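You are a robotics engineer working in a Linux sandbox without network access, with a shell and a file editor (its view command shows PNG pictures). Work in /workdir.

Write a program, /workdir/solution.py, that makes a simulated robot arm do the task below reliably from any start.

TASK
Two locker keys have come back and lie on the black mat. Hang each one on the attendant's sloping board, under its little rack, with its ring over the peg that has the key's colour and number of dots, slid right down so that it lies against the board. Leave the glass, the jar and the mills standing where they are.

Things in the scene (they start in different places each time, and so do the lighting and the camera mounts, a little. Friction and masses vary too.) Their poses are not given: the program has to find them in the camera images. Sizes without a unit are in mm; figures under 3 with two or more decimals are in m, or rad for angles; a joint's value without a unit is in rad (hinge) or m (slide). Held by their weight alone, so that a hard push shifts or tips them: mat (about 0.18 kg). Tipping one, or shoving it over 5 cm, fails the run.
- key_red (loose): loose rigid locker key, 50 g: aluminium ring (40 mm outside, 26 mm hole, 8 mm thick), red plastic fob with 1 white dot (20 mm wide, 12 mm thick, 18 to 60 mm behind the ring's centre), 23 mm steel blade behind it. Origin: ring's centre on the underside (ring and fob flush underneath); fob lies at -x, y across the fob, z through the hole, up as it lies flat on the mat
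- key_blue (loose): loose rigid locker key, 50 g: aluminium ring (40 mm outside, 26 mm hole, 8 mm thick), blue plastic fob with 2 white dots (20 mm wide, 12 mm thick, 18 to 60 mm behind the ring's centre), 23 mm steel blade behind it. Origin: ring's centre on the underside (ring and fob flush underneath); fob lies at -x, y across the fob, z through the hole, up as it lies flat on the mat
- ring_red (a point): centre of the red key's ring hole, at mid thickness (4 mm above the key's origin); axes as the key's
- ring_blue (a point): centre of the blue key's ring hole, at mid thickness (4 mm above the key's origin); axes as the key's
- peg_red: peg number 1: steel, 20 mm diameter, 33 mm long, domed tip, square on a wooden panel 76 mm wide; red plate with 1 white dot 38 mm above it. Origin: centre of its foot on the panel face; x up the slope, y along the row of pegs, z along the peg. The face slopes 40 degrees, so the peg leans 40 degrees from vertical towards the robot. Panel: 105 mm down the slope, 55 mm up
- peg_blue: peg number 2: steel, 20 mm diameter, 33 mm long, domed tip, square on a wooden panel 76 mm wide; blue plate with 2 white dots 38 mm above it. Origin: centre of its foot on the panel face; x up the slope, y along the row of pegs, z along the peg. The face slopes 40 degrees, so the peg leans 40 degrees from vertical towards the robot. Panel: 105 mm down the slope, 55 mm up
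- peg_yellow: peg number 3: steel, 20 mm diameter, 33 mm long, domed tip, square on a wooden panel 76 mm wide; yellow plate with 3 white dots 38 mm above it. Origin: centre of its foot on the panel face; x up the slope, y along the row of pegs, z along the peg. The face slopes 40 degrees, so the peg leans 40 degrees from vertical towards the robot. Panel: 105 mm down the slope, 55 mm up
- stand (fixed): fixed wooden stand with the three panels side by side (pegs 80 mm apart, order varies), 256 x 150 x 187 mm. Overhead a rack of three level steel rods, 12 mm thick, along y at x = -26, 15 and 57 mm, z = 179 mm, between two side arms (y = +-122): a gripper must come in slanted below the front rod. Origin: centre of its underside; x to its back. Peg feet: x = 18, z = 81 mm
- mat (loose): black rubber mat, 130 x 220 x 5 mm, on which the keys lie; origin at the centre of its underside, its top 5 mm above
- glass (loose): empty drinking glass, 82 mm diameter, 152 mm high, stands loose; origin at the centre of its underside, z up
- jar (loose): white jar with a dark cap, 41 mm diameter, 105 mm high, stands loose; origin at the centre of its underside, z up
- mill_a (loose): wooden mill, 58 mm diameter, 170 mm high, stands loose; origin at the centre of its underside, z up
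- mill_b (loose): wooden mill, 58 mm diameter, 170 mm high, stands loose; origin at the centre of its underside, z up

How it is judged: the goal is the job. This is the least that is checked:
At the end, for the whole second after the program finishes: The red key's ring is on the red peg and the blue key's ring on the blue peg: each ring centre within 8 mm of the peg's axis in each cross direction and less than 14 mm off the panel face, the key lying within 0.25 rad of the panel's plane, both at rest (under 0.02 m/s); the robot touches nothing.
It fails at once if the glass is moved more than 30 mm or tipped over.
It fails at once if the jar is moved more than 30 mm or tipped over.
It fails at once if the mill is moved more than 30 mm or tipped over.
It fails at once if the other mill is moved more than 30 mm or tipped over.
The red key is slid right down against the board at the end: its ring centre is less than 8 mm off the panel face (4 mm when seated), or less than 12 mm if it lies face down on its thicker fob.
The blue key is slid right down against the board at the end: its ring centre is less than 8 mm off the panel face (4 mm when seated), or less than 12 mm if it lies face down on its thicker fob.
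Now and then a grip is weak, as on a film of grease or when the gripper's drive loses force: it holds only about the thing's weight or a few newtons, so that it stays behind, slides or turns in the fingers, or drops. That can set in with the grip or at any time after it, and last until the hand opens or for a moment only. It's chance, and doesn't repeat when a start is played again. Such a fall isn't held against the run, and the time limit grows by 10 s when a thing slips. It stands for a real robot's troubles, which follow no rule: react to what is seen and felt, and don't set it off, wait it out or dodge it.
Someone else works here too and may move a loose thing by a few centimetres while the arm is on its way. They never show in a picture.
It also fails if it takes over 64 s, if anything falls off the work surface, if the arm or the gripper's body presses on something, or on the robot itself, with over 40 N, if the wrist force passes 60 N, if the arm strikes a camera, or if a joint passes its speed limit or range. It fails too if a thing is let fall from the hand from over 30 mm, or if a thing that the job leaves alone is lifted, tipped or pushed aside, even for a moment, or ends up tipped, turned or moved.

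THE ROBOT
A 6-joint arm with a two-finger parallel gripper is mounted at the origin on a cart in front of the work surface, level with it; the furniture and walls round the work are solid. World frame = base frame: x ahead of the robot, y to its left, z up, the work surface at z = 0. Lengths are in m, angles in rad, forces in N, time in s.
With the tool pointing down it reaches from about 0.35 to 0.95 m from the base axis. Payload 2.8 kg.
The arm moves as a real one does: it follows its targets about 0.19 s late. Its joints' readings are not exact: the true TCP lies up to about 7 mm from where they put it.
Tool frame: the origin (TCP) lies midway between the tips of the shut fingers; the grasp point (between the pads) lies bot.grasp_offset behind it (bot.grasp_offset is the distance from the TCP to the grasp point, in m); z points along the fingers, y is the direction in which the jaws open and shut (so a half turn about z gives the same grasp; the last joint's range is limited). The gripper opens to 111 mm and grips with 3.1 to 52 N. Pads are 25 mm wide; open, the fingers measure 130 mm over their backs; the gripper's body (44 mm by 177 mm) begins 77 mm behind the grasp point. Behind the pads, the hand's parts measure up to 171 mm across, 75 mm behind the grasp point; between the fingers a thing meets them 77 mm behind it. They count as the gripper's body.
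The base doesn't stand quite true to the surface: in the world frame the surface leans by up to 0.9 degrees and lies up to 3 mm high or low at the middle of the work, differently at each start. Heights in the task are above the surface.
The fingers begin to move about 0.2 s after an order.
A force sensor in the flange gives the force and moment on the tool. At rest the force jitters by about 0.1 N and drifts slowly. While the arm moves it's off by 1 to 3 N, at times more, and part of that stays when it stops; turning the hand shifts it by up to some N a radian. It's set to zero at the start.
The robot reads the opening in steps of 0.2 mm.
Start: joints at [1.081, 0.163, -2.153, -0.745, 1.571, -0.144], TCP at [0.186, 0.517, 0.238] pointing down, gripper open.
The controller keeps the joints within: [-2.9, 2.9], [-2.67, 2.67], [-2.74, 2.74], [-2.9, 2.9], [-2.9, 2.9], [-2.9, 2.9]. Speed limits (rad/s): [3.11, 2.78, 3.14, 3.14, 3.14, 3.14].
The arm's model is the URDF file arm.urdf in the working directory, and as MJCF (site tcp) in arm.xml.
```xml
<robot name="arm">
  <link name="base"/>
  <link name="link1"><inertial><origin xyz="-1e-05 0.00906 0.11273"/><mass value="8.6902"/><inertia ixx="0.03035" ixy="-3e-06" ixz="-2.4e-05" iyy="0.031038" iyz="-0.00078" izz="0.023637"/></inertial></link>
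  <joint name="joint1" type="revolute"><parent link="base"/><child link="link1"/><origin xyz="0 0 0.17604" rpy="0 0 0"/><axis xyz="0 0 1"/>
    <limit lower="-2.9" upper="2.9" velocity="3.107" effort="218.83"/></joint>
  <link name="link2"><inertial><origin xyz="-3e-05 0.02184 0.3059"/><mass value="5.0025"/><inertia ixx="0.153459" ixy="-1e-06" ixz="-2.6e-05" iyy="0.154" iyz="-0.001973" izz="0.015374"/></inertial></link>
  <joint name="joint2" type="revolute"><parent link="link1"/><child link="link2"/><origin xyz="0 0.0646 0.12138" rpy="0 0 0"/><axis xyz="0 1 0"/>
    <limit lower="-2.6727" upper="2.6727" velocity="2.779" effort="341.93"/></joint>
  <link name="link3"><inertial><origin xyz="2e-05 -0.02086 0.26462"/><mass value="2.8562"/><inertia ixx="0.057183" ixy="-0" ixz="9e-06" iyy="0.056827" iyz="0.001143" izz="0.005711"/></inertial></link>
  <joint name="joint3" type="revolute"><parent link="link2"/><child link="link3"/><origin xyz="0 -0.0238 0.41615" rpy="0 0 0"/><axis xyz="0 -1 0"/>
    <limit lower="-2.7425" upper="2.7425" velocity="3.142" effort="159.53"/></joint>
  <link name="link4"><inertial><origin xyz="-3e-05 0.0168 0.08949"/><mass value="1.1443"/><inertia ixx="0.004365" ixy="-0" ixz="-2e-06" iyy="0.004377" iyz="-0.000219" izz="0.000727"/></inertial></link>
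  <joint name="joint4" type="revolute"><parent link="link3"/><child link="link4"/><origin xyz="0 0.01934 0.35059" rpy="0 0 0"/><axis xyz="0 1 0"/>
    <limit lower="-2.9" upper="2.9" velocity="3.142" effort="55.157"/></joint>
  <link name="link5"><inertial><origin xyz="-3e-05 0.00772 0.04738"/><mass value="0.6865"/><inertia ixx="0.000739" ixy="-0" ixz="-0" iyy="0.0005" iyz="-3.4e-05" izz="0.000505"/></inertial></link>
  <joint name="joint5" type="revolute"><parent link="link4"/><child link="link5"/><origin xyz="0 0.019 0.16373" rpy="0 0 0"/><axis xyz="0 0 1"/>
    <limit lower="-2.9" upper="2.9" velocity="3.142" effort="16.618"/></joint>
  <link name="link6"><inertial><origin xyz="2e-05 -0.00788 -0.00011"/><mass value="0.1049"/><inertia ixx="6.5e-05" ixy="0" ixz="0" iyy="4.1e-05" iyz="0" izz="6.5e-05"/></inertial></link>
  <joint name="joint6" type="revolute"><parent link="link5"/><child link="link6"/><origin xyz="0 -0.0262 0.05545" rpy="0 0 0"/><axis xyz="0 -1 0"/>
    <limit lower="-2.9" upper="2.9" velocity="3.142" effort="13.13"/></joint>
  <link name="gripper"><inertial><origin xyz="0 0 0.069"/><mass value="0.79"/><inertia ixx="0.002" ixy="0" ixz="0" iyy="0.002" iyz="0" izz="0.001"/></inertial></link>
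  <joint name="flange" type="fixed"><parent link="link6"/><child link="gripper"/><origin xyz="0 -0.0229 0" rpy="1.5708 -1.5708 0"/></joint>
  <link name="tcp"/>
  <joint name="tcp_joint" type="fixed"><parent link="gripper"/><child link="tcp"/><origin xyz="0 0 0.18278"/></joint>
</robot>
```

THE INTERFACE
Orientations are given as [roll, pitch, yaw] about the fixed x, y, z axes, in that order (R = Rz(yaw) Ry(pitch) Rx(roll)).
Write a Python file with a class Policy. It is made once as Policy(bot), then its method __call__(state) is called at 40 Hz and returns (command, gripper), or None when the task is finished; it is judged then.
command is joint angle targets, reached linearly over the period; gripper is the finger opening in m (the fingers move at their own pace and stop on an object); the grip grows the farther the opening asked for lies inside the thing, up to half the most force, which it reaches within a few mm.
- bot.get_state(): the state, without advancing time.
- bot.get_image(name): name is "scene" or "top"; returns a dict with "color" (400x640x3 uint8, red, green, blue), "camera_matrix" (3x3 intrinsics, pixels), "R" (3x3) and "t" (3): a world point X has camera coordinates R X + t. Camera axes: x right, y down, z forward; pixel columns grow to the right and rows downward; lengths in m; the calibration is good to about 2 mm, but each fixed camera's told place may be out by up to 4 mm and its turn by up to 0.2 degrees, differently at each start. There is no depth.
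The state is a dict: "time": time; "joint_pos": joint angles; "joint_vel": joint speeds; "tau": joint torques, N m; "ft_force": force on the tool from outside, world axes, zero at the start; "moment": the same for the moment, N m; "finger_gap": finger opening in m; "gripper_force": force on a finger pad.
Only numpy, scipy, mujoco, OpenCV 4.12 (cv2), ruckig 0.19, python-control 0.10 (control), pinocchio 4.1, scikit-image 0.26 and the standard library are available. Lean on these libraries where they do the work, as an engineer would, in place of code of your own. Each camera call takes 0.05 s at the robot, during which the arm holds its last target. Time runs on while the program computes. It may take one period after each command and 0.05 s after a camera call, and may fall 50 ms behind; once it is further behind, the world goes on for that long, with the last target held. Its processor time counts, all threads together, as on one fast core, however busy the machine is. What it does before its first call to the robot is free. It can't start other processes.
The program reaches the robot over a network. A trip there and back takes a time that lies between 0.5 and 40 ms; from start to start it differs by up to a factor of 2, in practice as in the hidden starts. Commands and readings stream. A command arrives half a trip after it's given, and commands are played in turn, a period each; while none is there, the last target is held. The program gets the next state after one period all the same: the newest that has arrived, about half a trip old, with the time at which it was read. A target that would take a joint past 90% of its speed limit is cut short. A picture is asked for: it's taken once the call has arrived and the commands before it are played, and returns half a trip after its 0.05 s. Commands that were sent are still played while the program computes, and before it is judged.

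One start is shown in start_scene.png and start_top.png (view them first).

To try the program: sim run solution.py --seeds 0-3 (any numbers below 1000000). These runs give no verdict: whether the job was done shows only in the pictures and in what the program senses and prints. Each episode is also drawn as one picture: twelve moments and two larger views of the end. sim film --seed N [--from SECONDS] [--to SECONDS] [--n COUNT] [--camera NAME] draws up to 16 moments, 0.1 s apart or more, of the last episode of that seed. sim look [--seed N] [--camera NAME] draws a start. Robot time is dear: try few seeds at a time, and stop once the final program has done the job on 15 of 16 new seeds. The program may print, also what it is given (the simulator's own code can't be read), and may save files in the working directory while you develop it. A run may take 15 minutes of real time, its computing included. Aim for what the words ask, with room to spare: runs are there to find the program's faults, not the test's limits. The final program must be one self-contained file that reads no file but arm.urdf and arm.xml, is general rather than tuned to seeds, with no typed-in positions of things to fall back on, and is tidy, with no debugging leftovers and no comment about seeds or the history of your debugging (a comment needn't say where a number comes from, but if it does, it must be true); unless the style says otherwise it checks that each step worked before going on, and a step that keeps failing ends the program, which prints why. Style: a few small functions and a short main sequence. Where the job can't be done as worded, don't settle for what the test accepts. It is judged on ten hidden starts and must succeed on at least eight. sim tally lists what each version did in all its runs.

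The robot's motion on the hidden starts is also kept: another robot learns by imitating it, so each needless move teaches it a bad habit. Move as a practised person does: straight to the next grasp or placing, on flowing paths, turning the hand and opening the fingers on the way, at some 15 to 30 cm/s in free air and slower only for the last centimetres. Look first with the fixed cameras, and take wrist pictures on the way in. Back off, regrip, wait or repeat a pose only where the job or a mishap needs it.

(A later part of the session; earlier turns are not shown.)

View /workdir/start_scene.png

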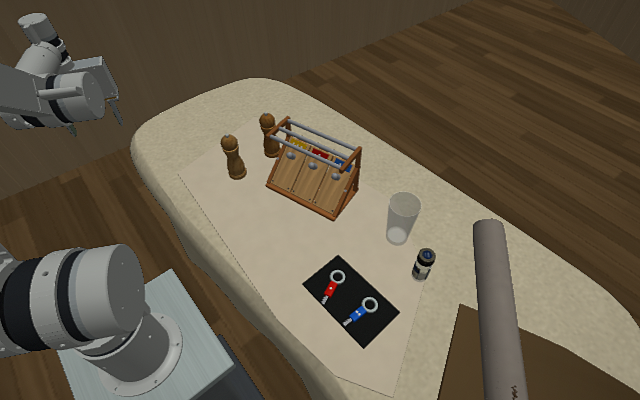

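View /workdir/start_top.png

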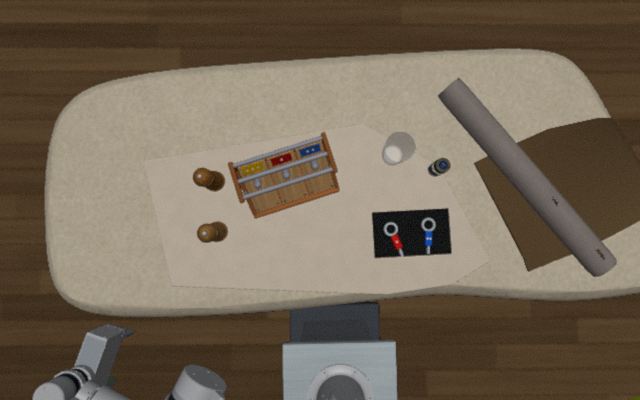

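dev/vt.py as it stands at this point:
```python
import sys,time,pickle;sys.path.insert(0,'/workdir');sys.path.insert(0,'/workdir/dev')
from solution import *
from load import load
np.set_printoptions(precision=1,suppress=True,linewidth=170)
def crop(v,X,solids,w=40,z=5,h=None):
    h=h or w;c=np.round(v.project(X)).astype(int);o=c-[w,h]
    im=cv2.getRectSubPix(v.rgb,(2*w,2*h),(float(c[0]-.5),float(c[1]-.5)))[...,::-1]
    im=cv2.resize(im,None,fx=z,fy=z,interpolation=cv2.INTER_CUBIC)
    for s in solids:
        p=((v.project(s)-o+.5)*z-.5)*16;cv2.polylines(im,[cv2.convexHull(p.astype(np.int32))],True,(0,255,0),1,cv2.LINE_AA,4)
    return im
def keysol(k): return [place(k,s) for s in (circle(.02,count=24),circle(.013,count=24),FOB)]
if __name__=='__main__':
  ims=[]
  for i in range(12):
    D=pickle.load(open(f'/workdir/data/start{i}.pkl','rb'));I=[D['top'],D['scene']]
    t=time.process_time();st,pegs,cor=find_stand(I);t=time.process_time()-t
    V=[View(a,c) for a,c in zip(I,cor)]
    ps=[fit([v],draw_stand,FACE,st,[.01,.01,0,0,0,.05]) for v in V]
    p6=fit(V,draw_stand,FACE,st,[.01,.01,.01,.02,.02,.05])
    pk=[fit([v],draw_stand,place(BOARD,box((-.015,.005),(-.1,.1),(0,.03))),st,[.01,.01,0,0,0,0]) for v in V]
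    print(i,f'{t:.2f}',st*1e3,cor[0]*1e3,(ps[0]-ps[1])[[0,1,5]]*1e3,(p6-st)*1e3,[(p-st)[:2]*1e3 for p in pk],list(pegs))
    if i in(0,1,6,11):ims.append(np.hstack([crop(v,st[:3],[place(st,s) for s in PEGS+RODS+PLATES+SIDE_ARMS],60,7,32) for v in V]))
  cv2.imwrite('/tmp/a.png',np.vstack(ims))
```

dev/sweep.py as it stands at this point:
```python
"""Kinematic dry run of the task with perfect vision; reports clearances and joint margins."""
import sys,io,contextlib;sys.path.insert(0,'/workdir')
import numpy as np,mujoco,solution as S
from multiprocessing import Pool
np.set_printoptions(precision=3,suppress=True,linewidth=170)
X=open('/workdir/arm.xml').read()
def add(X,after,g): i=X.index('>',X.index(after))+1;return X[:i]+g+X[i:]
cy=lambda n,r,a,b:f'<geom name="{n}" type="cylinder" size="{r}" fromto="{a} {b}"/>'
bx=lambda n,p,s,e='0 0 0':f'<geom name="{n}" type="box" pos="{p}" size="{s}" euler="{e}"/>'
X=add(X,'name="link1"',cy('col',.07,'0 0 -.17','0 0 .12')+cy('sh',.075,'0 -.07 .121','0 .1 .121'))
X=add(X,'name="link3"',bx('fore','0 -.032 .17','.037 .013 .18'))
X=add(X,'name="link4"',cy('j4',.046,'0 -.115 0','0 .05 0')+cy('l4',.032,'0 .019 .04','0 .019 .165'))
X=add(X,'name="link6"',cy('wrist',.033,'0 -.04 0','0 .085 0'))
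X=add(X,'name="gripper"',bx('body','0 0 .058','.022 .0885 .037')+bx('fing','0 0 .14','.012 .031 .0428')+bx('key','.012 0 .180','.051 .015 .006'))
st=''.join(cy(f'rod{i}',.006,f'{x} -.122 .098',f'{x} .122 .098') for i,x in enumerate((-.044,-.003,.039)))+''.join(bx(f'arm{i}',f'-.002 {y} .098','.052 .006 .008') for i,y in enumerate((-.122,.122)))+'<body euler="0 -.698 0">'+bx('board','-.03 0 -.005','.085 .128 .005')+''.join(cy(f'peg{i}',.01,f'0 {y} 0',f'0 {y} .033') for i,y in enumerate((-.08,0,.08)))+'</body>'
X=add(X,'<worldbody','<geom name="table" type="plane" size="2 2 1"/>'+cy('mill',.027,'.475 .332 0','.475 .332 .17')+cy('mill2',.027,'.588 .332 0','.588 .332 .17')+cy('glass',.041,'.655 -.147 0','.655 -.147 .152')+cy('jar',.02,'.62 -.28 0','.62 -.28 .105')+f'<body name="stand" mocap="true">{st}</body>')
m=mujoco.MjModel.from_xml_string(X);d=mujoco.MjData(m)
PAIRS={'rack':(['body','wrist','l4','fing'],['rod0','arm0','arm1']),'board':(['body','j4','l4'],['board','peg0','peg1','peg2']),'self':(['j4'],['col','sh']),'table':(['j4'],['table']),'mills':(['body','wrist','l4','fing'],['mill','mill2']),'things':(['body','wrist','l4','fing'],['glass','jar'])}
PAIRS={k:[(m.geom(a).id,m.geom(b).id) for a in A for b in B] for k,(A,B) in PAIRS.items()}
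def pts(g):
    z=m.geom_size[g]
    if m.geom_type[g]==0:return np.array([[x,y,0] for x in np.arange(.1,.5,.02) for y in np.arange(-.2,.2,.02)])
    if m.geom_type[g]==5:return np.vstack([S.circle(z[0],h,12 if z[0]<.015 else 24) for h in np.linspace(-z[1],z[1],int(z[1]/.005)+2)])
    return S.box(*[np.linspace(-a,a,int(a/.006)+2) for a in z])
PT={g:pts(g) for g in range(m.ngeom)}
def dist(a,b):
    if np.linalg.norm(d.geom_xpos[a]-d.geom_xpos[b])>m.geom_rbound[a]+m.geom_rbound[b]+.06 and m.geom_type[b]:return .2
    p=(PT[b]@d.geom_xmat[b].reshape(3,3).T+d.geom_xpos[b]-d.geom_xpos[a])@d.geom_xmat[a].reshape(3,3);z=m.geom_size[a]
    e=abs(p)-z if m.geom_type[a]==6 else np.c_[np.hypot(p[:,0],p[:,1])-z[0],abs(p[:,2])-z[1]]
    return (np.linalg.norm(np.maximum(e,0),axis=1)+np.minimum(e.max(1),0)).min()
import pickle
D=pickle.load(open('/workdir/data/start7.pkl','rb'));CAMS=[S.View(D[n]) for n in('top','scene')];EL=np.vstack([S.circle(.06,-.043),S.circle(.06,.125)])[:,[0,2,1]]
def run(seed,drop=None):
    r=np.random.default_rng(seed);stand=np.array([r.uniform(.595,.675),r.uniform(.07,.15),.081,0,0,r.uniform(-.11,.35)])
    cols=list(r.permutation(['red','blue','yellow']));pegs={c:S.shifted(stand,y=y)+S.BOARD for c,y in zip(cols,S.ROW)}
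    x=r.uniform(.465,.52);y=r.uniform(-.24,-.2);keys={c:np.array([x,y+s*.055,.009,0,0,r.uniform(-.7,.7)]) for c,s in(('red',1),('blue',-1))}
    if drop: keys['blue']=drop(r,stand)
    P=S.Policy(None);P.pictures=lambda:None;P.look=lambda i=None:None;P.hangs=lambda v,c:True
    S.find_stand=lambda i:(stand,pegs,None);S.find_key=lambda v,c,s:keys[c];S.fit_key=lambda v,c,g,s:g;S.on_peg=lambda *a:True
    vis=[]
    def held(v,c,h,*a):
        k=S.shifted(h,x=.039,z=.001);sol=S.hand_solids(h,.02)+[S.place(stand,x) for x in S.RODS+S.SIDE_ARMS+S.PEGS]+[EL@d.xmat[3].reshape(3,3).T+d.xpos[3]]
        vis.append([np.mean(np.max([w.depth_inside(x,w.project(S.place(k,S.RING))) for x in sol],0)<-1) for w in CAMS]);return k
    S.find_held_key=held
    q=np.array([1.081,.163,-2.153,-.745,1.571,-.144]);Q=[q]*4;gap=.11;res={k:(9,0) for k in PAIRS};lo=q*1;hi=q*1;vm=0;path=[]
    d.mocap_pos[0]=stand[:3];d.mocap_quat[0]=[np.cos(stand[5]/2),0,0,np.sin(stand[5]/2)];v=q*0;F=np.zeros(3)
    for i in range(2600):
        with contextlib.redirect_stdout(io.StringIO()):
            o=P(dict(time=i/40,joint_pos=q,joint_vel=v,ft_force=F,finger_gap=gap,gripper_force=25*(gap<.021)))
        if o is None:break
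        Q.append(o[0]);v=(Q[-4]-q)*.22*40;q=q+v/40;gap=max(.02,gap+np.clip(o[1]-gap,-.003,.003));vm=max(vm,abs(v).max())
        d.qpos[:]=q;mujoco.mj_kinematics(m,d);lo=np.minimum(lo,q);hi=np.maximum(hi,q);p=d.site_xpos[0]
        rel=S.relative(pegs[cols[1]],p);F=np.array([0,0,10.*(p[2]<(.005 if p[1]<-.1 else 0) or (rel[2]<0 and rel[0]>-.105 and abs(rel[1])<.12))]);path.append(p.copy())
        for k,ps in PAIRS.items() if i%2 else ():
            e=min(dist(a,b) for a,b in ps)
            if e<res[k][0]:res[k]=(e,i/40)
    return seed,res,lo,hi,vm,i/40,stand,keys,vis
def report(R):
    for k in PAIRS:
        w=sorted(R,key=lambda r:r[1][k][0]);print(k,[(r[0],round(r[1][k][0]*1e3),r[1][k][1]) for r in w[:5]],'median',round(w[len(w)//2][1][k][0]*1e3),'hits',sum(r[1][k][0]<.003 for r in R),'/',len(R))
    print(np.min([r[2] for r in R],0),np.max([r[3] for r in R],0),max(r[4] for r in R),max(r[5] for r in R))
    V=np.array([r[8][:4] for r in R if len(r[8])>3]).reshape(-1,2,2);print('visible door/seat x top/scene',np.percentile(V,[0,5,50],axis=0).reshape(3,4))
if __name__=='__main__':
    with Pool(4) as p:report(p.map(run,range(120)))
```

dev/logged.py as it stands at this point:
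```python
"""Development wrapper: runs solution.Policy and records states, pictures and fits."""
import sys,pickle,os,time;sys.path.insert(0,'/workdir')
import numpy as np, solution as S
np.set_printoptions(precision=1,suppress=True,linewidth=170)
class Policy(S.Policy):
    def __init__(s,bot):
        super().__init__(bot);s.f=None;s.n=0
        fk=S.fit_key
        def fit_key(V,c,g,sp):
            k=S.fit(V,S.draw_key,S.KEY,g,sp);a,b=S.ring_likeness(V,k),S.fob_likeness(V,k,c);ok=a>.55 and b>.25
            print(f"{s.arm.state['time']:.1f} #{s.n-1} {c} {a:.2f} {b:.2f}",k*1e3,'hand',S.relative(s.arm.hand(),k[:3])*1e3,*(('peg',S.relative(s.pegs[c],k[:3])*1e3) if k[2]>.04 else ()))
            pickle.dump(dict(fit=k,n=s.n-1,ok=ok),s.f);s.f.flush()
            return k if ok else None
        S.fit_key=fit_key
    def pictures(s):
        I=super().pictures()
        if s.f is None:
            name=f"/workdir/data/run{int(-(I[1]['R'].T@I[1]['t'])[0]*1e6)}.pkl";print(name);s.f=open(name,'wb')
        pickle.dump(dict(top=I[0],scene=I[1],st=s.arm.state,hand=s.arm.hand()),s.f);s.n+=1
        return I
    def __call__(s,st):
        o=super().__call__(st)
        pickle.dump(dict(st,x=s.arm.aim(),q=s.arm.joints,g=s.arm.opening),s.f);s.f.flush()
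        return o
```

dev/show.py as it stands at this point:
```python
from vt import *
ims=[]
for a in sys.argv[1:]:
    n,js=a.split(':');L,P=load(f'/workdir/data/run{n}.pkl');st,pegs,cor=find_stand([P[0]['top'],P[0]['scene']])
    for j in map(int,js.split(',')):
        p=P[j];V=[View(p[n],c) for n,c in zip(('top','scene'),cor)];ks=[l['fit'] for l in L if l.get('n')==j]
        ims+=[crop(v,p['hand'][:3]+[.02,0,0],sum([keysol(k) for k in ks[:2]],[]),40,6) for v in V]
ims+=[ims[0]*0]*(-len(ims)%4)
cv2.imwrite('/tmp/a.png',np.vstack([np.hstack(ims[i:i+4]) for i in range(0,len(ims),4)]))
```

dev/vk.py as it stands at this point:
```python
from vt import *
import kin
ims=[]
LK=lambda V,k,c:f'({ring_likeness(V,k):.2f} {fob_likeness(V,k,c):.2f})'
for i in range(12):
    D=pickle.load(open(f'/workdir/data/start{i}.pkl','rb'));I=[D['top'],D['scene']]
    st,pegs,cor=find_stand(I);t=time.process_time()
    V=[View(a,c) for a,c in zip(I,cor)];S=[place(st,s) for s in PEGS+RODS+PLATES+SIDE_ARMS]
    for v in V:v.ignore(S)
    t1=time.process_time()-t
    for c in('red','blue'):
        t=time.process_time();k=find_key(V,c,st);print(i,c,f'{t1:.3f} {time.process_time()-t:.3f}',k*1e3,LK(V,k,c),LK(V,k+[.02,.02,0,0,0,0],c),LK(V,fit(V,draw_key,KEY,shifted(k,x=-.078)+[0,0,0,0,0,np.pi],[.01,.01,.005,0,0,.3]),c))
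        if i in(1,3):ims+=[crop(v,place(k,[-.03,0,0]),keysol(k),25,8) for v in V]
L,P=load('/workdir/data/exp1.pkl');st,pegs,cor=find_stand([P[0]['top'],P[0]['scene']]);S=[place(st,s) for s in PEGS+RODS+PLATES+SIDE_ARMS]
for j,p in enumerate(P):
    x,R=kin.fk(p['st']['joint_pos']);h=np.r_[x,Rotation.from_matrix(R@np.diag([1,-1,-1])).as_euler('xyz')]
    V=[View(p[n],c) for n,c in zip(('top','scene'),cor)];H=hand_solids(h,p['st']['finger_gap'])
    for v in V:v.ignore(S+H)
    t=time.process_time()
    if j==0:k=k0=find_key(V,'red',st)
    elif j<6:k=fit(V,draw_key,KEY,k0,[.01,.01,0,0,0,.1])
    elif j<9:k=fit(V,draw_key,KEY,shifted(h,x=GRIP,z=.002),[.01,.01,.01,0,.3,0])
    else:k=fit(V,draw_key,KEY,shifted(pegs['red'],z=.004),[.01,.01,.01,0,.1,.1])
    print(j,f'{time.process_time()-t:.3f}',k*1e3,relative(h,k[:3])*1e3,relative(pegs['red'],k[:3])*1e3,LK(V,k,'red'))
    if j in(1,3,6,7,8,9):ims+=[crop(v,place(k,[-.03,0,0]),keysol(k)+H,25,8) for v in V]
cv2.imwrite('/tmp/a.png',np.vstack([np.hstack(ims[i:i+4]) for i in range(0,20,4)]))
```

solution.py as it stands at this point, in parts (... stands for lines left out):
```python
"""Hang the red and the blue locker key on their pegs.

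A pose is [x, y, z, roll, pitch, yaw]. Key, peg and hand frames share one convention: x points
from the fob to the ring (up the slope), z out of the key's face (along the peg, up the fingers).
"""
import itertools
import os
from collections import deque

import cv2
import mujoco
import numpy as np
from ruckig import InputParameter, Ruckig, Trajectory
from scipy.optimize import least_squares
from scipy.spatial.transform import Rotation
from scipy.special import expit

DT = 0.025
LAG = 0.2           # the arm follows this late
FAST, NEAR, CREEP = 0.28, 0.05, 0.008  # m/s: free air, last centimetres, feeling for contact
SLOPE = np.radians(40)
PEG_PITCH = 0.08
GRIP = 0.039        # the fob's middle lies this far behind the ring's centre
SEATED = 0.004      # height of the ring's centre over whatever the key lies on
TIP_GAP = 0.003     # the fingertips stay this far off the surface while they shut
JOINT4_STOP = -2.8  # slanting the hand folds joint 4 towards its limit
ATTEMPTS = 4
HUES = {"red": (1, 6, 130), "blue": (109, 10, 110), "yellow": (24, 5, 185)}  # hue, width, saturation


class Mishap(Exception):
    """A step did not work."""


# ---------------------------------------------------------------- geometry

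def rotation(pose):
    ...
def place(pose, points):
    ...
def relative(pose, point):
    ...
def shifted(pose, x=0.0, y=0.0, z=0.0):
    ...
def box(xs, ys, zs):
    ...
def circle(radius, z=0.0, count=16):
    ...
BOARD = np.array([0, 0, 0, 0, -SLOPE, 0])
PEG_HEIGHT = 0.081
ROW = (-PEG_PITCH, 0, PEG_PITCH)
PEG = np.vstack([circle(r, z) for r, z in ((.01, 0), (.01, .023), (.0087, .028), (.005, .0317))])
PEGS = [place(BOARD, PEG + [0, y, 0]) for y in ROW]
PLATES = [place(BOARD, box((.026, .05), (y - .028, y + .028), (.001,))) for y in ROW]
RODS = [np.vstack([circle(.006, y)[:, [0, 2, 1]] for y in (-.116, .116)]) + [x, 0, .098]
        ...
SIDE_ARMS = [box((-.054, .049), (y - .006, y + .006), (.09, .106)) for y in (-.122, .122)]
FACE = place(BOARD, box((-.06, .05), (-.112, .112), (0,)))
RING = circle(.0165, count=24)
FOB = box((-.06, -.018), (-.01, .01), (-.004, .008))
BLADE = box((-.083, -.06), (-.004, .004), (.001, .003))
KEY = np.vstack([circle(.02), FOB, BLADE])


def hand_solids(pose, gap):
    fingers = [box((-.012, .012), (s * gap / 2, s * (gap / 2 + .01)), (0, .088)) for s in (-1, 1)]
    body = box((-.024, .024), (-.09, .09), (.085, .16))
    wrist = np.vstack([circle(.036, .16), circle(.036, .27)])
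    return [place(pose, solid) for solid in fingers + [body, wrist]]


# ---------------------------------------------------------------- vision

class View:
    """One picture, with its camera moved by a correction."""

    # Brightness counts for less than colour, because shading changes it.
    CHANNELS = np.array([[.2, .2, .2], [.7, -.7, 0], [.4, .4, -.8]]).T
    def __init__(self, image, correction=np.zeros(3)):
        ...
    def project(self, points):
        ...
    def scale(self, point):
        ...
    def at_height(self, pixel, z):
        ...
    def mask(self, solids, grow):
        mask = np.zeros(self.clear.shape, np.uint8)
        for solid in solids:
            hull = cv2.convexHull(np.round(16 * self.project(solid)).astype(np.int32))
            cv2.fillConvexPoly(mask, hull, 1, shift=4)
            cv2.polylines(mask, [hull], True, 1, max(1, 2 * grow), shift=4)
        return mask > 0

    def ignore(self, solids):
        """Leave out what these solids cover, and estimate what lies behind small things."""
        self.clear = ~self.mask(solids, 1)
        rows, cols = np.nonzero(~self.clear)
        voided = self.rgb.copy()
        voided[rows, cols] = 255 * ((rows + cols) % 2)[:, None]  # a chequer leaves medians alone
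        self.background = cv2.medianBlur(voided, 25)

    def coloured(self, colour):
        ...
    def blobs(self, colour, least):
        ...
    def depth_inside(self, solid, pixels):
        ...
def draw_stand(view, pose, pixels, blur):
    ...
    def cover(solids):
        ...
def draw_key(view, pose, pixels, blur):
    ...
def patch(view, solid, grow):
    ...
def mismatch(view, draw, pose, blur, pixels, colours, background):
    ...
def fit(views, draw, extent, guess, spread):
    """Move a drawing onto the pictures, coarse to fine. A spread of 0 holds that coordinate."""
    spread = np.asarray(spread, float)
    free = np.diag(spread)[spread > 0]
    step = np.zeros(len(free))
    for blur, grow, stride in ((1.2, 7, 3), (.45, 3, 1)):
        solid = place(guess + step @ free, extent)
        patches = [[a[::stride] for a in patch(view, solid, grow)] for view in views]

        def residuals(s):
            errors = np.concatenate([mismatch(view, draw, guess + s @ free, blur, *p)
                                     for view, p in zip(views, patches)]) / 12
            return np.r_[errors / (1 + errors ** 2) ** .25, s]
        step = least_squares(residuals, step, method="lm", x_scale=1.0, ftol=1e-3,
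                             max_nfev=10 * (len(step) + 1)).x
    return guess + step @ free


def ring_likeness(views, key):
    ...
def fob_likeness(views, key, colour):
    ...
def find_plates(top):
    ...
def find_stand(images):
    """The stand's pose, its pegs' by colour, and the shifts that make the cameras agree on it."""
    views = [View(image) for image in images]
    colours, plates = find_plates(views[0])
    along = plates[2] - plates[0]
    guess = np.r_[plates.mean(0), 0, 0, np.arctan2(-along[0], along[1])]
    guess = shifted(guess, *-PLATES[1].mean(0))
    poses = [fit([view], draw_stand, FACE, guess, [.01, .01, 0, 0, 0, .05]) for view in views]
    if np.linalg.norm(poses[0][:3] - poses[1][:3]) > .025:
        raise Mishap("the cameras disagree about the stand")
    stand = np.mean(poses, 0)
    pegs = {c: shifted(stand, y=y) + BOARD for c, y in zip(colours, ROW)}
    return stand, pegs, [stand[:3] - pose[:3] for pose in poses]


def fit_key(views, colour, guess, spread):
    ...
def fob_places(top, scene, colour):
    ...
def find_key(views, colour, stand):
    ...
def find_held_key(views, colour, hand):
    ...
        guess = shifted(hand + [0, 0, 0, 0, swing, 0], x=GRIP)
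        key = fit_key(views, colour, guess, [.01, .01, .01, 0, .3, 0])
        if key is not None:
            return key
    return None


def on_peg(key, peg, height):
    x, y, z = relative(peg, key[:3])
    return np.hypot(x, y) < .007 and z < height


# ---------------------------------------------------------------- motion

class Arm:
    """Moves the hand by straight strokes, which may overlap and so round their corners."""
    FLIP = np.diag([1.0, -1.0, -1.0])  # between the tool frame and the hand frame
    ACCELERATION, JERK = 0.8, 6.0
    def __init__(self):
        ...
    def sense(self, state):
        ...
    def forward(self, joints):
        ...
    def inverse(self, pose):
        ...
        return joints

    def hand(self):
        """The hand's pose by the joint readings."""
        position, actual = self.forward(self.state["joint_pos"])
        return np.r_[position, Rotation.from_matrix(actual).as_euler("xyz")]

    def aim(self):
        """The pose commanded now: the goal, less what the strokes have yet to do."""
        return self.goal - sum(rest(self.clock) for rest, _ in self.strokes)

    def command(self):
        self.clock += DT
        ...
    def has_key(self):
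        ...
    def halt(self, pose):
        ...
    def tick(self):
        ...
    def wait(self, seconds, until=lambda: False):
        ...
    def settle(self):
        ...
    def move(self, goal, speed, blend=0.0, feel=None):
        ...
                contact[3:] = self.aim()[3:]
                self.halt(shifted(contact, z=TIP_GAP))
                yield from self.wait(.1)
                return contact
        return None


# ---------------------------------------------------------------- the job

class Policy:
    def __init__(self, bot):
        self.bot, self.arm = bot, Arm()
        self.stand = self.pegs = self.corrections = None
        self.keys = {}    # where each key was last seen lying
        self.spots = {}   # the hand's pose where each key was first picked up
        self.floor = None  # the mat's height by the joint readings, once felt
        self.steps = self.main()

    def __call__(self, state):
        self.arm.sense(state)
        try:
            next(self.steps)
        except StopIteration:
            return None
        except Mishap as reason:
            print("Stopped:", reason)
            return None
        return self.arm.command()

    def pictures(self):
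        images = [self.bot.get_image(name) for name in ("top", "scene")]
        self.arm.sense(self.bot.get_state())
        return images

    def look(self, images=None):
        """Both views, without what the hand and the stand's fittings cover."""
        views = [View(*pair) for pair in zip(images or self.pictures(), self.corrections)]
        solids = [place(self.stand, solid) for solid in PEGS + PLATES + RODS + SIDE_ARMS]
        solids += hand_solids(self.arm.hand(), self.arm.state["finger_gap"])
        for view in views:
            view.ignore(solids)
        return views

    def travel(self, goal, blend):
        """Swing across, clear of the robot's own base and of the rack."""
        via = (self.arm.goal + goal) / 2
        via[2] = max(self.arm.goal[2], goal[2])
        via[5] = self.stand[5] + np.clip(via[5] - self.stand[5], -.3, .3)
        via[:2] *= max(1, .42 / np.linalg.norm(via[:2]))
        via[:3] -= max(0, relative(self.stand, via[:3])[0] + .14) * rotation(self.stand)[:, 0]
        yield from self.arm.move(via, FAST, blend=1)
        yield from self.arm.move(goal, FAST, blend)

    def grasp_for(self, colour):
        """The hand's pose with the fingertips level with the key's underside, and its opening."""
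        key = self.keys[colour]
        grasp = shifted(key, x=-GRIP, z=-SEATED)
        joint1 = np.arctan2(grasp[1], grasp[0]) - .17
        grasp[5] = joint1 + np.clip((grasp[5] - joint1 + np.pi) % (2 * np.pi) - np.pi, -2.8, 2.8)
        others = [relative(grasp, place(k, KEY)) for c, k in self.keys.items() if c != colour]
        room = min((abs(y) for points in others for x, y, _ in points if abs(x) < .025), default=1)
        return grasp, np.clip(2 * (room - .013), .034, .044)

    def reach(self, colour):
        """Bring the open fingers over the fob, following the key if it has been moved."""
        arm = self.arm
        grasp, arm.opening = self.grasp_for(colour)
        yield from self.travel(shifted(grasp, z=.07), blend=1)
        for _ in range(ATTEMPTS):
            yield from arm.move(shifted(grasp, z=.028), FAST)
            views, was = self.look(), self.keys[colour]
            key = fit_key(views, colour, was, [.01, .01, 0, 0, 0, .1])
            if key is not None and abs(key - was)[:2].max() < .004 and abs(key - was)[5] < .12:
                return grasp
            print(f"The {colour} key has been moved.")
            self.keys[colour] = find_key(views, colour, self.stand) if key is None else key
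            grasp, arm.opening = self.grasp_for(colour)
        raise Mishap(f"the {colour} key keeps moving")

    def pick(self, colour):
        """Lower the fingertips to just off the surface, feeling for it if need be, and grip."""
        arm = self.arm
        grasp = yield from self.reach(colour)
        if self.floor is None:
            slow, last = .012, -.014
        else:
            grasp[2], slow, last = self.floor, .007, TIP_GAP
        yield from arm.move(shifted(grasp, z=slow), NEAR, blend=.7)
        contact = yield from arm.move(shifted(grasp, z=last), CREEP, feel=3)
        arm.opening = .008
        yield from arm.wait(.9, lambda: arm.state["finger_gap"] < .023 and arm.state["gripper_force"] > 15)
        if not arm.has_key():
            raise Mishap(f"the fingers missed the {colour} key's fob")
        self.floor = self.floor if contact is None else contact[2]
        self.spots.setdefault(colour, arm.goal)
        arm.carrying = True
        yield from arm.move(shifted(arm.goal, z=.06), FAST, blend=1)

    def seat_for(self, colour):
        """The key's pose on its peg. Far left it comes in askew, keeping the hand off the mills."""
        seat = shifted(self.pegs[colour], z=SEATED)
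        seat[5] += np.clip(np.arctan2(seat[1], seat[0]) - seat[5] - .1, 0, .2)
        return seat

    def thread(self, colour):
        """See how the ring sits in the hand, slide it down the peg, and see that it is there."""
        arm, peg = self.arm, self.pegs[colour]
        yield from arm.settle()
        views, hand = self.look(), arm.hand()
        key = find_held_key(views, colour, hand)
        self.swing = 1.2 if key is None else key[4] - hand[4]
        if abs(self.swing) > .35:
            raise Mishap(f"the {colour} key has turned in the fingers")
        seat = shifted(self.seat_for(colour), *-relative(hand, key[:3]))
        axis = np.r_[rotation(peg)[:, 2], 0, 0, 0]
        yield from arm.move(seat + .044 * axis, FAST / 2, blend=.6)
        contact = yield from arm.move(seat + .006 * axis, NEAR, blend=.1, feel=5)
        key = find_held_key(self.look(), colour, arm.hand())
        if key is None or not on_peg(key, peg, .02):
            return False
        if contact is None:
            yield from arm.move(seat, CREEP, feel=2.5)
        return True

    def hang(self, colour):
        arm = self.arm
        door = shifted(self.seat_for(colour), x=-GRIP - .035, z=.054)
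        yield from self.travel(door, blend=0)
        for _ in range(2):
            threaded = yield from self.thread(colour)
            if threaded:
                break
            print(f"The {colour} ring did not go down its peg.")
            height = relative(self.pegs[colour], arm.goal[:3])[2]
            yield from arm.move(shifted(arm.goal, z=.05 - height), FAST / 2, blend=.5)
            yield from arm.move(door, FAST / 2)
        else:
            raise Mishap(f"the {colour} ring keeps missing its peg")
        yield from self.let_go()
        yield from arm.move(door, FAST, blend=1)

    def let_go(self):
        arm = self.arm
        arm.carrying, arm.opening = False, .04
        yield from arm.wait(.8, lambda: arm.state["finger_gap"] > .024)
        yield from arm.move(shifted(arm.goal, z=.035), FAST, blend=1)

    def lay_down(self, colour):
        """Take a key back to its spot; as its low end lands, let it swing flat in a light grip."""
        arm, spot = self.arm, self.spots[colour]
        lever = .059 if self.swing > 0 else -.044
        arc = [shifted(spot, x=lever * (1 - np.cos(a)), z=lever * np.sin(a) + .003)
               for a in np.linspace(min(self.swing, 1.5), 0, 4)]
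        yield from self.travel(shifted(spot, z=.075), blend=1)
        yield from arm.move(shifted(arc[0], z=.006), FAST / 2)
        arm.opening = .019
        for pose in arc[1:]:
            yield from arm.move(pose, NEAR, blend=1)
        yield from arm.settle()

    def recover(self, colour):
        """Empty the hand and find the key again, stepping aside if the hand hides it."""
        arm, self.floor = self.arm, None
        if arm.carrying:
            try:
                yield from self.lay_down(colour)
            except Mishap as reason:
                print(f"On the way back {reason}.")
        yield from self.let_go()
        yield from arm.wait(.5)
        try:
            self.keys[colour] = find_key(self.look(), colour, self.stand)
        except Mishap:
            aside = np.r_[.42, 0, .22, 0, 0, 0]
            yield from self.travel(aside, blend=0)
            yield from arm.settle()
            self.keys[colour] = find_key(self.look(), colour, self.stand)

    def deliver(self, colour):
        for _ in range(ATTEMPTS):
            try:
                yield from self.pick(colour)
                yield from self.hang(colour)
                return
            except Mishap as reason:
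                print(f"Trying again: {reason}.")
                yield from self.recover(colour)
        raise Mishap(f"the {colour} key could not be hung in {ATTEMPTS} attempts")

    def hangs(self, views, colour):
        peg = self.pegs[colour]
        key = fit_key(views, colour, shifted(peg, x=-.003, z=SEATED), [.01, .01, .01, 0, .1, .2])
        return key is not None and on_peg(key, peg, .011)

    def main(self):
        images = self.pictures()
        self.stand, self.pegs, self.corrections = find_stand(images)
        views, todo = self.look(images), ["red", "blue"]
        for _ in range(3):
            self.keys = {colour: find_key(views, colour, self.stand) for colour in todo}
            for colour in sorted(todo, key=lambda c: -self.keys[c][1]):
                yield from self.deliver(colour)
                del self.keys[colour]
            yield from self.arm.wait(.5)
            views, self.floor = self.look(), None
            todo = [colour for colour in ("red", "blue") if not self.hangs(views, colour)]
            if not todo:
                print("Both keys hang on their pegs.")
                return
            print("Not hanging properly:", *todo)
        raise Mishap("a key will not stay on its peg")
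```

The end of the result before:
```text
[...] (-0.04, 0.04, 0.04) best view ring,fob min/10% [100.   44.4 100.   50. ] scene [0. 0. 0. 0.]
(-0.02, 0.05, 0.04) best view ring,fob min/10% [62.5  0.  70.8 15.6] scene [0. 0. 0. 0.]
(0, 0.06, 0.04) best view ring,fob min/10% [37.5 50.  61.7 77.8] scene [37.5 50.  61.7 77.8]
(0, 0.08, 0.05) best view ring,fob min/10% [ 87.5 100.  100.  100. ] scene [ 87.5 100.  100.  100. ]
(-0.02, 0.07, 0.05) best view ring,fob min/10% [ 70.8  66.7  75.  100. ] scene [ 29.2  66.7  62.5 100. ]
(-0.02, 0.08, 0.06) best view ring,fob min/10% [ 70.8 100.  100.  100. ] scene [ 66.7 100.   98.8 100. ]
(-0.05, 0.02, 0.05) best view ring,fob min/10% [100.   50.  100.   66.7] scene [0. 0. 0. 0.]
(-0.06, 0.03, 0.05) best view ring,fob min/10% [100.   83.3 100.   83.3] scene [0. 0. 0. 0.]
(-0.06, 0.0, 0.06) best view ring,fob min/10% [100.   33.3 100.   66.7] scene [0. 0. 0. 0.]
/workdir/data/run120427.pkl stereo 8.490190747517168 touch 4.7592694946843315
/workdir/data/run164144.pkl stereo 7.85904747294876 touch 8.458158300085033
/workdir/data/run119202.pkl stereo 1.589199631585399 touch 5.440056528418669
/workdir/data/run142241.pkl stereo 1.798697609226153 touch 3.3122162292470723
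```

```bash
cd /workdir; python - <<'E'
s=open('/workdir/solution.py').read()
a=s.index('def hand_solids');b=s.index('# ---------------------------------------------------------------- vision')
s=s[:a].rstrip()+'''
BODY = box((-.024, .024), (-.09, .09), (.085, .16))
WRIST = np.vstack([circle(.036, .16), circle(.036, .27)])
LINKS = [("link3", box((-.06, .06), (-.045, .125), (-.06, .06))),
         ("link3", box((-.04, .04), (-.045, -.02), (0, .35))),
         ("link4", box((-.045, .045), (-.115, .05), (-.045, .045))),
         ("link4", box((-.032, .032), (-.013, .051), (0, .2)))]


'''+s[b:]
s=s.replace('''    for blur, grow, stride in ((1.2, 7, 3), (.45, 3, 1)):''','''    coarse, fine = (1.2, 7, 3), (.45, 3, 1)
    for blur, grow, stride in (coarse, fine) if spread[0] > .005 else (fine,):''')
s=s.replace('''    def aim(self):''','''    def solids(self):
        """Convex solids round the parts of the robot that can hide a key."""
        hand, half = self.hand(), self.state["finger_gap"] / 2
        fingers = [box((-.012, .012), (s * half, s * (half + .01)), (0, .088)) for s in (-1, 1)]
        links = [solid @ self.data.body(name).xmat.reshape(3, 3).T + self.data.body(name).xpos
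                 for name, solid in LINKS]
        return links + [place(hand, solid) for solid in fingers + [BODY, WRIST]]

    def aim(self):''')
s=s.replace("FAST, NEAR, CREEP = 0.28, 0.05, 0.008","FAST, NEAR, CREEP = 0.28, 0.05, 0.01")
s=s.replace('''def on_peg(key, peg, height):
    x, y, z = relative(peg, key[:3])
    return np.hypot(x, y) < .007 and z < height
''','''def on_peg(views, colour, expected, peg, height):
    """Whether the key is seen where expected, its ring round the peg and below this height."""
    key = fit_key(views, colour, expected, [.001, .001, .001, 0, .05, .1])
    if key is None:
        return False
    x, y, z = relative(peg, key[:3])
    return np.hypot(x, y) < .007 and z < height
''')
a=s.index('# ---------------------------------------------------------------- the job')
s=s[:a]+'''# ---------------------------------------------------------------- the job

class Policy:
    def __init__(self, bot):
        self.bot, self.arm = bot, Arm()
        self.stand = self.pegs = self.corrections = None
        self.keys = {}     # where each key that is still to be hung was last seen lying
        self.spots = {}    # the hand's pose where each key was first picked up
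        self.floor = None  # the mat's height by the joint readings, once it has been felt
        self.swing = 0.0   # how far the held key has turned in the fingers, ring downwards
        self.steps = self.main()

    def __call__(self, state):
        self.arm.sense(state)
        try:
            next(self.steps)
        except StopIteration:
            return None
        except Mishap as reason:
            print(f"Stopped: {reason}.")
            return None
        return self.arm.command()

    def pictures(self, cameras=CAMERAS):
        images = {name: self.bot.get_image(name) for name in cameras}
        self.arm.sense(self.bot.get_state())
        return images

    def views(self, images):
        """Corrected views, without what the robot and the stand's fittings cover."""
        solids = [place(self.stand, solid) for solid in PEGS + PLATES + RODS + SIDE_ARMS]
        return [View(image, self.corrections[name]).without(solids + self.arm.solids())
                for name, image in images.items()]

    def look(self, cameras=CAMERAS):
        return self.views(self.pictures(cameras))

    def in_the_open(self, pose):
        """The nearest pose that keeps the hand off the rack and the arm off its own base."""
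        pose = pose.copy()
        pose[5] = self.stand[5] + np.clip(pose[5] - self.stand[5], -.3, .3)
        pose[:2] *= max(1, .42 / np.linalg.norm(pose[:2]))
        pose[:3] -= max(0, relative(self.stand, pose[:3])[0] + .14) * rotation(self.stand)[:, 0]
        return pose

    def beside(self, pose):
        """A pose from which the hand hides nothing under `pose` from the scene camera."""
        return self.in_the_open(pose + [-.02, .08, .055, 0, 0, 0])

    def travel(self, goal, blend):
        start = self.arm.goal
        if np.linalg.norm(goal[:2] - start[:2]) > .13 or abs(goal[5] - start[5]) > 1:
            via = (start + goal) / 2
            via[2] = max(start[2], goal[2])
            yield from self.arm.move(self.in_the_open(via), FAST, blend=1)
        yield from self.arm.move(goal, FAST, blend)

    def grasp_for(self, colour):
        """The hand's pose with the fingertips level with the key's underside, and its opening."""
        grasp = shifted(self.keys[colour], x=-GRIP, z=-SEATED)
        joint1 = np.arctan2(grasp[1], grasp[0]) - .17
        grasp[5] = joint1 + np.clip((grasp[5] - joint1 + np.pi) % (2 * np.pi) - np.pi, -2.8, 2.8)
        others = [relative(grasp, place(k, KEY)) for c, k in self.keys.items() if c != colour]
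        room = min((abs(y) for points in others for x, y, _ in points if abs(x) < .025), default=1)
        return grasp, np.clip(2 * (room - .013), .034, .044)

    def seat_for(self, colour):
        """The key's pose on its peg. Far left it comes in askew, keeping the hand off the mills."""
        seat = shifted(self.pegs[colour], z=SEATED)
        seat[5] += np.clip(np.arctan2(seat[1], seat[0]) - seat[5] - .1, 0, .2)
        return seat

    def approach(self, colour):
        """Head for the key, and see on the way in whether it still lies where it did."""
        grasp, self.arm.opening = self.grasp_for(colour)
        yield from self.travel(self.beside(grasp), blend=.8)
        key = fit_key(self.look(["scene"]), colour, self.keys[colour], [.003, .003, 0, 0, 0, .1])
        if key is None:
            print(f"The {colour} key has been moved.")
            key = find_key(self.look(), colour, self.stand)
        self.keys[colour] = key

    def pick(self, colour):
        """Lower the fingertips to just off the surface, feeling for it if need be, and grip."""
        arm = self.arm
        grasp, arm.opening = self.grasp_for(colour)
        depth, speed = -.014, CREEP
        if self.floor is not None:
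            grasp[2], depth, speed = self.floor, TIP_GAP, 1.5 * CREEP
        yield from self.travel(shifted(grasp, z=.038), blend=.8)
        yield from arm.move(shifted(grasp, z=.013), NEAR, blend=.7)
        contact = yield from arm.move(shifted(grasp, z=depth), speed, feel=3)
        arm.opening = .008
        yield from arm.wait(.7, lambda: arm.has_key() and arm.state["gripper_force"] > 15)
        if not arm.has_key():
            raise Mishap(f"the fingers missed the {colour} key's fob")
        self.floor = self.floor if contact is None else contact[2]
        self.spots.setdefault(colour, arm.goal)
        self.swing, arm.carrying = 0.0, True
        yield from arm.move(shifted(arm.goal, z=.06), FAST, blend=1)

    def thread(self, colour):
        """See how the ring sits in the hand and slide it down the peg; say whether it went on."""
        arm, peg = self.arm, self.pegs[colour]
        yield from arm.settle()
        views, hand = self.look(), arm.hand()
        key = find_held_key(views, colour, hand)
        self.swing = 1.2 if key is None else key[4] - hand[4]
        if abs(self.swing) > .4:
            raise Mishap(f"the {colour} key has turned in the fingers")
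        ring = relative(hand, key[:3])
        seat = shifted(self.seat_for(colour), *-ring)
        axis = np.r_[rotation(peg)[:, 2], 0, 0, 0]
        yield from arm.move(seat + .044 * axis, FAST / 2, blend=.6)
        contact = yield from arm.move(seat + .006 * axis, NEAR, blend=.1, feel=5)
        if not on_peg(self.look(), colour, shifted(arm.hand(), *ring), peg, .022):
            return False
        if contact is None:
            yield from arm.move(seat, CREEP, feel=2.5)
        return True

    def hang(self, colour):
        arm, peg, seat = self.arm, self.pegs[colour], self.seat_for(colour)
        door = shifted(seat, x=-GRIP - .035, z=.054)
        yield from self.travel(door, blend=0)
        for again in (True, False):
            if (yield from self.thread(colour)):
                break
            yield from arm.move(shifted(arm.goal, z=.04), FAST / 2, blend=.5)
            yield from arm.move(door, FAST / 2)
            if not again:
                raise Mishap(f"the {colour} ring keeps missing its peg")
            print(f"The {colour} ring did not go down its peg.")
        yield from self.let_go()
        yield from arm.move(door, FAST, blend=.5)
        if not on_peg(self.look(), colour, shifted(seat, x=-.002), peg, .0115):
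            raise Mishap(f"the {colour} key does not hang against the board")

    def let_go(self):
        arm = self.arm
        arm.carrying, arm.opening = False, .04
        yield from arm.wait(.8, lambda: arm.state["finger_gap"] > .024)
        yield from arm.move(shifted(arm.goal, z=.03), FAST, blend=1)

    def lay_down(self, colour):
        """Take a key back to its spot; as its low end lands, let it swing flat in a light grip."""
        arm, spot = self.arm, self.spots[colour]
        lever = .059 if self.swing > 0 else -.044
        arc = [shifted(spot, x=lever * (1 - np.cos(a)), z=lever * np.sin(a) + .003)
               for a in np.linspace(min(self.swing, 1.5), 0, 4)]
        yield from self.travel(shifted(spot, z=.075), blend=1)
        yield from arm.move(shifted(arc[0], z=.006), FAST / 2)
        arm.opening = .019
        for pose in arc[1:]:
            yield from arm.move(pose, NEAR, blend=1)
        yield from arm.settle()

    def recover(self, colour):
        """Empty the hand, take it out of the cameras' way and find the key again."""
        arm, self.floor = self.arm, None
        if arm.carrying:
            try:
                yield from self.lay_down(colour)
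            except Mishap as reason:
                print(f"On the way back {reason}.")
        low = arm.goal
        yield from self.let_go()
        if relative(self.stand, low[:3])[1] < -.2:
            yield from arm.move(self.beside(np.r_[low[:2], .01, 0, 0, low[5]]), FAST)
            with suppress(Mishap):
                self.keys[colour] = find_key(self.look(), colour, self.stand)
                return
        yield from self.travel(LOOKOUT, blend=0)
        self.keys[colour] = find_key(self.look(), colour, self.stand)

    def deliver(self, colour):
        for attempt in range(ATTEMPTS):
            try:
                if attempt == 0:
                    yield from self.approach(colour)
                yield from self.pick(colour)
                yield from self.hang(colour)
                return
            except Mishap as reason:
                print(f"Attempt {attempt + 1} failed: {reason}.")
                yield from self.recover(colour)
        raise Mishap(f"the {colour} key could not be hung in {ATTEMPTS} attempts")

    def main(self):
        images = self.pictures()
        self.stand, self.pegs, self.corrections = find_stand(images)
        views = self.views(images)
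        self.keys = {colour: find_key(views, colour, self.stand) for colour in ("red", "blue")}
        for colour in sorted(self.keys, key=lambda c: -self.keys[c][1]):
            yield from self.deliver(colour)
            del self.keys[colour]
        print("Both keys hang on their pegs.")
'''
s=s.replace("from collections import deque\n","from collections import deque\nfrom contextlib import suppress\n")
s=s.replace("ATTEMPTS = 4\n",'''ATTEMPTS = 4
CAMERAS = ("top", "scene")
LOOKOUT = np.array([.32, .29, .24, 0, 0, .3])  # here the arm hides little from either camera
''')
s=s.replace("def ignore(self, solids)","def without(self, solids)").replace("        self.background = cv2.medianBlur(voided, 25)\n","        self.background = cv2.medianBlur(voided, 25)\n        return self\n")
s=s.replace("    views = [View(image) for image in images]\n","    views = [View(images[name]) for name in CAMERAS]\n").replace("[stand[:3] - pose[:3] for pose in poses]","{name: stand[:3] - pose[:3] for name, pose in zip(CAMERAS, poses)}")
open('/workdir/solution.py','w').write(s)

s=open('dev/sweep.py').read()
s=s.replace("P.pictures=lambda:None;P.look=lambda i=None:None;P.hangs=lambda v,c:True","P.pictures=lambda *a:None;P.views=lambda i:None").replace("S.hand_solids(h,.02)","P.arm.solids()")
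s=s.replace("[:4] for r in R if len(r[8])>3]).reshape(-1,2,2)","[:2] for r in R if len(r[8])>1]).reshape(-1,2)").replace(".reshape(3,4)",".ravel()")
open('dev/sweep.py','w').write(s)
s=open('dev/logged.py').read()
s=s.replace("def pictures(s):\n        I=super().pictures()","def pictures(s,*a):\n        I=super().pictures(*a)").replace("I[1]","I['scene']").replace("dict(top=I[0],scene=I['scene'],","dict(I,").replace("            print(f\"{s.arm","            if ok or sp[5]!=.3:print(f\"{s.arm")
open('dev/logged.py','w').write(s)
s=open('dev/show.py').read()
s=s.replace("find_stand([P[0]['top'],P[0]['scene']])","find_stand(P[0])").replace("[View(p[n],c) for n,c in zip(('top','scene'),cor)]","[View(p.get(n,p['scene']),cor[n]) for n in CAMERAS]")
open('dev/show.py','w').write(s)
E
cd dev; OMP_NUM_THREADS=1 python sweep.py
cat > recheck.py <<'E'
# replay the on_peg checks on stored pictures; also with the wrong expectation (no key there)
from vt import *
import solution as S
for n,js in (('164144',(3,6)),('142241',(3,5,9,11,23)),('120427',(3,6)),('119202',(3,6))):
    L,P=load(f'/workdir/data/run{n}.pkl');p=Policy(None);p.stand,p.pegs,p.corrections=find_stand(P[0])
    for j in js:
        door=[l['fit'] for l in L if l.get('n')==j-1][0];ring=relative(P[j-1]['hand'],door[:3]);p.arm.sense(P[j]['st']);V=p.views({c:P[j][c] for c in CAMERAS})
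        e=shifted(p.arm.hand(),*ring);c=min(p.pegs,key=lambda c:np.linalg.norm(p.pegs[c][:3]-e[:3]));sp=[.001,.001,.001,0,.05,.1]
        k=fit(V,draw_key,KEY,e,sp);print(n,j,relative(p.pegs[c],e[:3])*1e3,relative(p.pegs[c],k[:3])*1e3,f'{ring_likeness(V,k):.2f} {fob_likeness(V,k,c):.2f}',end=' | empty: ')
        p.arm.sense(P[0]['st']);V=p.views({c:P[0][c] for c in CAMERAS});k=fit(V,draw_key,KEY,e,sp);print(f'{ring_likeness(V,k):.2f} {fob_likeness(V,k,c):.2f}')
E
python recheck.py
```

```text
rack [(105, 23, 20.025), (98, 24, 20.025), (1, 26, 10.475), (64, 26, 10.875), (55, 26, 10.725)] median 33 hits 0 / 120
board [(82, 47, 10.125), (41, 47, 10.375), (104, 47, 10.275), (66, 47, 10.075), (98, 47, 10.275)] median 55 hits 0 / 120
self [(3, 42, 11.525), (34, 47, 11.625), (53, 49, 11.575), (113, 50, 15.675), (112, 51, 15.675)] median 66 hits 0 / 120
table [(60, 49, 19.325), (104, 49, 10.275), (80, 49, 10.175), (82, 49, 10.125), (43, 49, 19.075)] median 49 hits 0 / 120
mills [(105, 5, 8.525), (98, 7, 9.175), (12, 9, 8.425), (63, 10, 8.675), (82, 13, 9.675)] median 63 hits 0 / 120
things [(56, -2, 10.025), (79, -2, 19.175), (10, 11, 19.525), (117, 20, 9.875), (101, 25, 18.725)] median 80 hits 2 / 120
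[-0.773 -0.146 -2.701 -2.833  1.481 -1.429] [ 1.081  1.301 -2.015 -0.745  1.998  0.269] 2.120987350850169 20.6
visible door/seat x top/scene [1.    0.792 1.    0.792 1.    1.   ]
164144 3 [-0.3  0.  11.7] [-0.7  0.5 11.7] 0.78 0.58 | empty: 0.00 0.00
164144 6 [-0.4  0.2 11.6] [-0.5 -0.1 12.6] 0.81 0.59 | empty: 0.00 0.00
142241 3 [-0.9  1.3 11.6] [-1.5  2.4 12.7] 0.75 0.54 | empty: 0.00 0.00
142241 5 [-1.   2.2 11.7] [-2.   1.2 11.7] 0.74 0.50 | empty: 0.00 0.00
142241 9 [-0.8  1.2 11.5] [-1.9  2.4 11.8] 0.76 0.45 | empty: 0.00 0.00
142241 11 [-1.   2.1 11.9] [-2.   1.1 11.8] 0.74 0.43 | empty: 0.00 0.00
142241 23 [-1.   2.2 11.8] [-2.3  1.2 11.9] 0.75 0.48 | empty: 0.00 0.00
120427 3 [-0.1  0.1 11.6] [-0.3  0.3 13. ] 0.78 0.58 | empty: 0.00 0.00
120427 6 [-0.5  0.4 11.5] [-1.8  1.9 12.6] 0.77 0.53 | empty: 0.00 0.00
119202 3 [-0.   0.   4.3] [-0.7  0.3  4.4] 0.73 0.43 | empty: 0.00 0.00
119202 6 [0.1 0.  5.5] [-0.1  0.7  4.8] 0.76 0.47 | empty: 0.00 0.00
```

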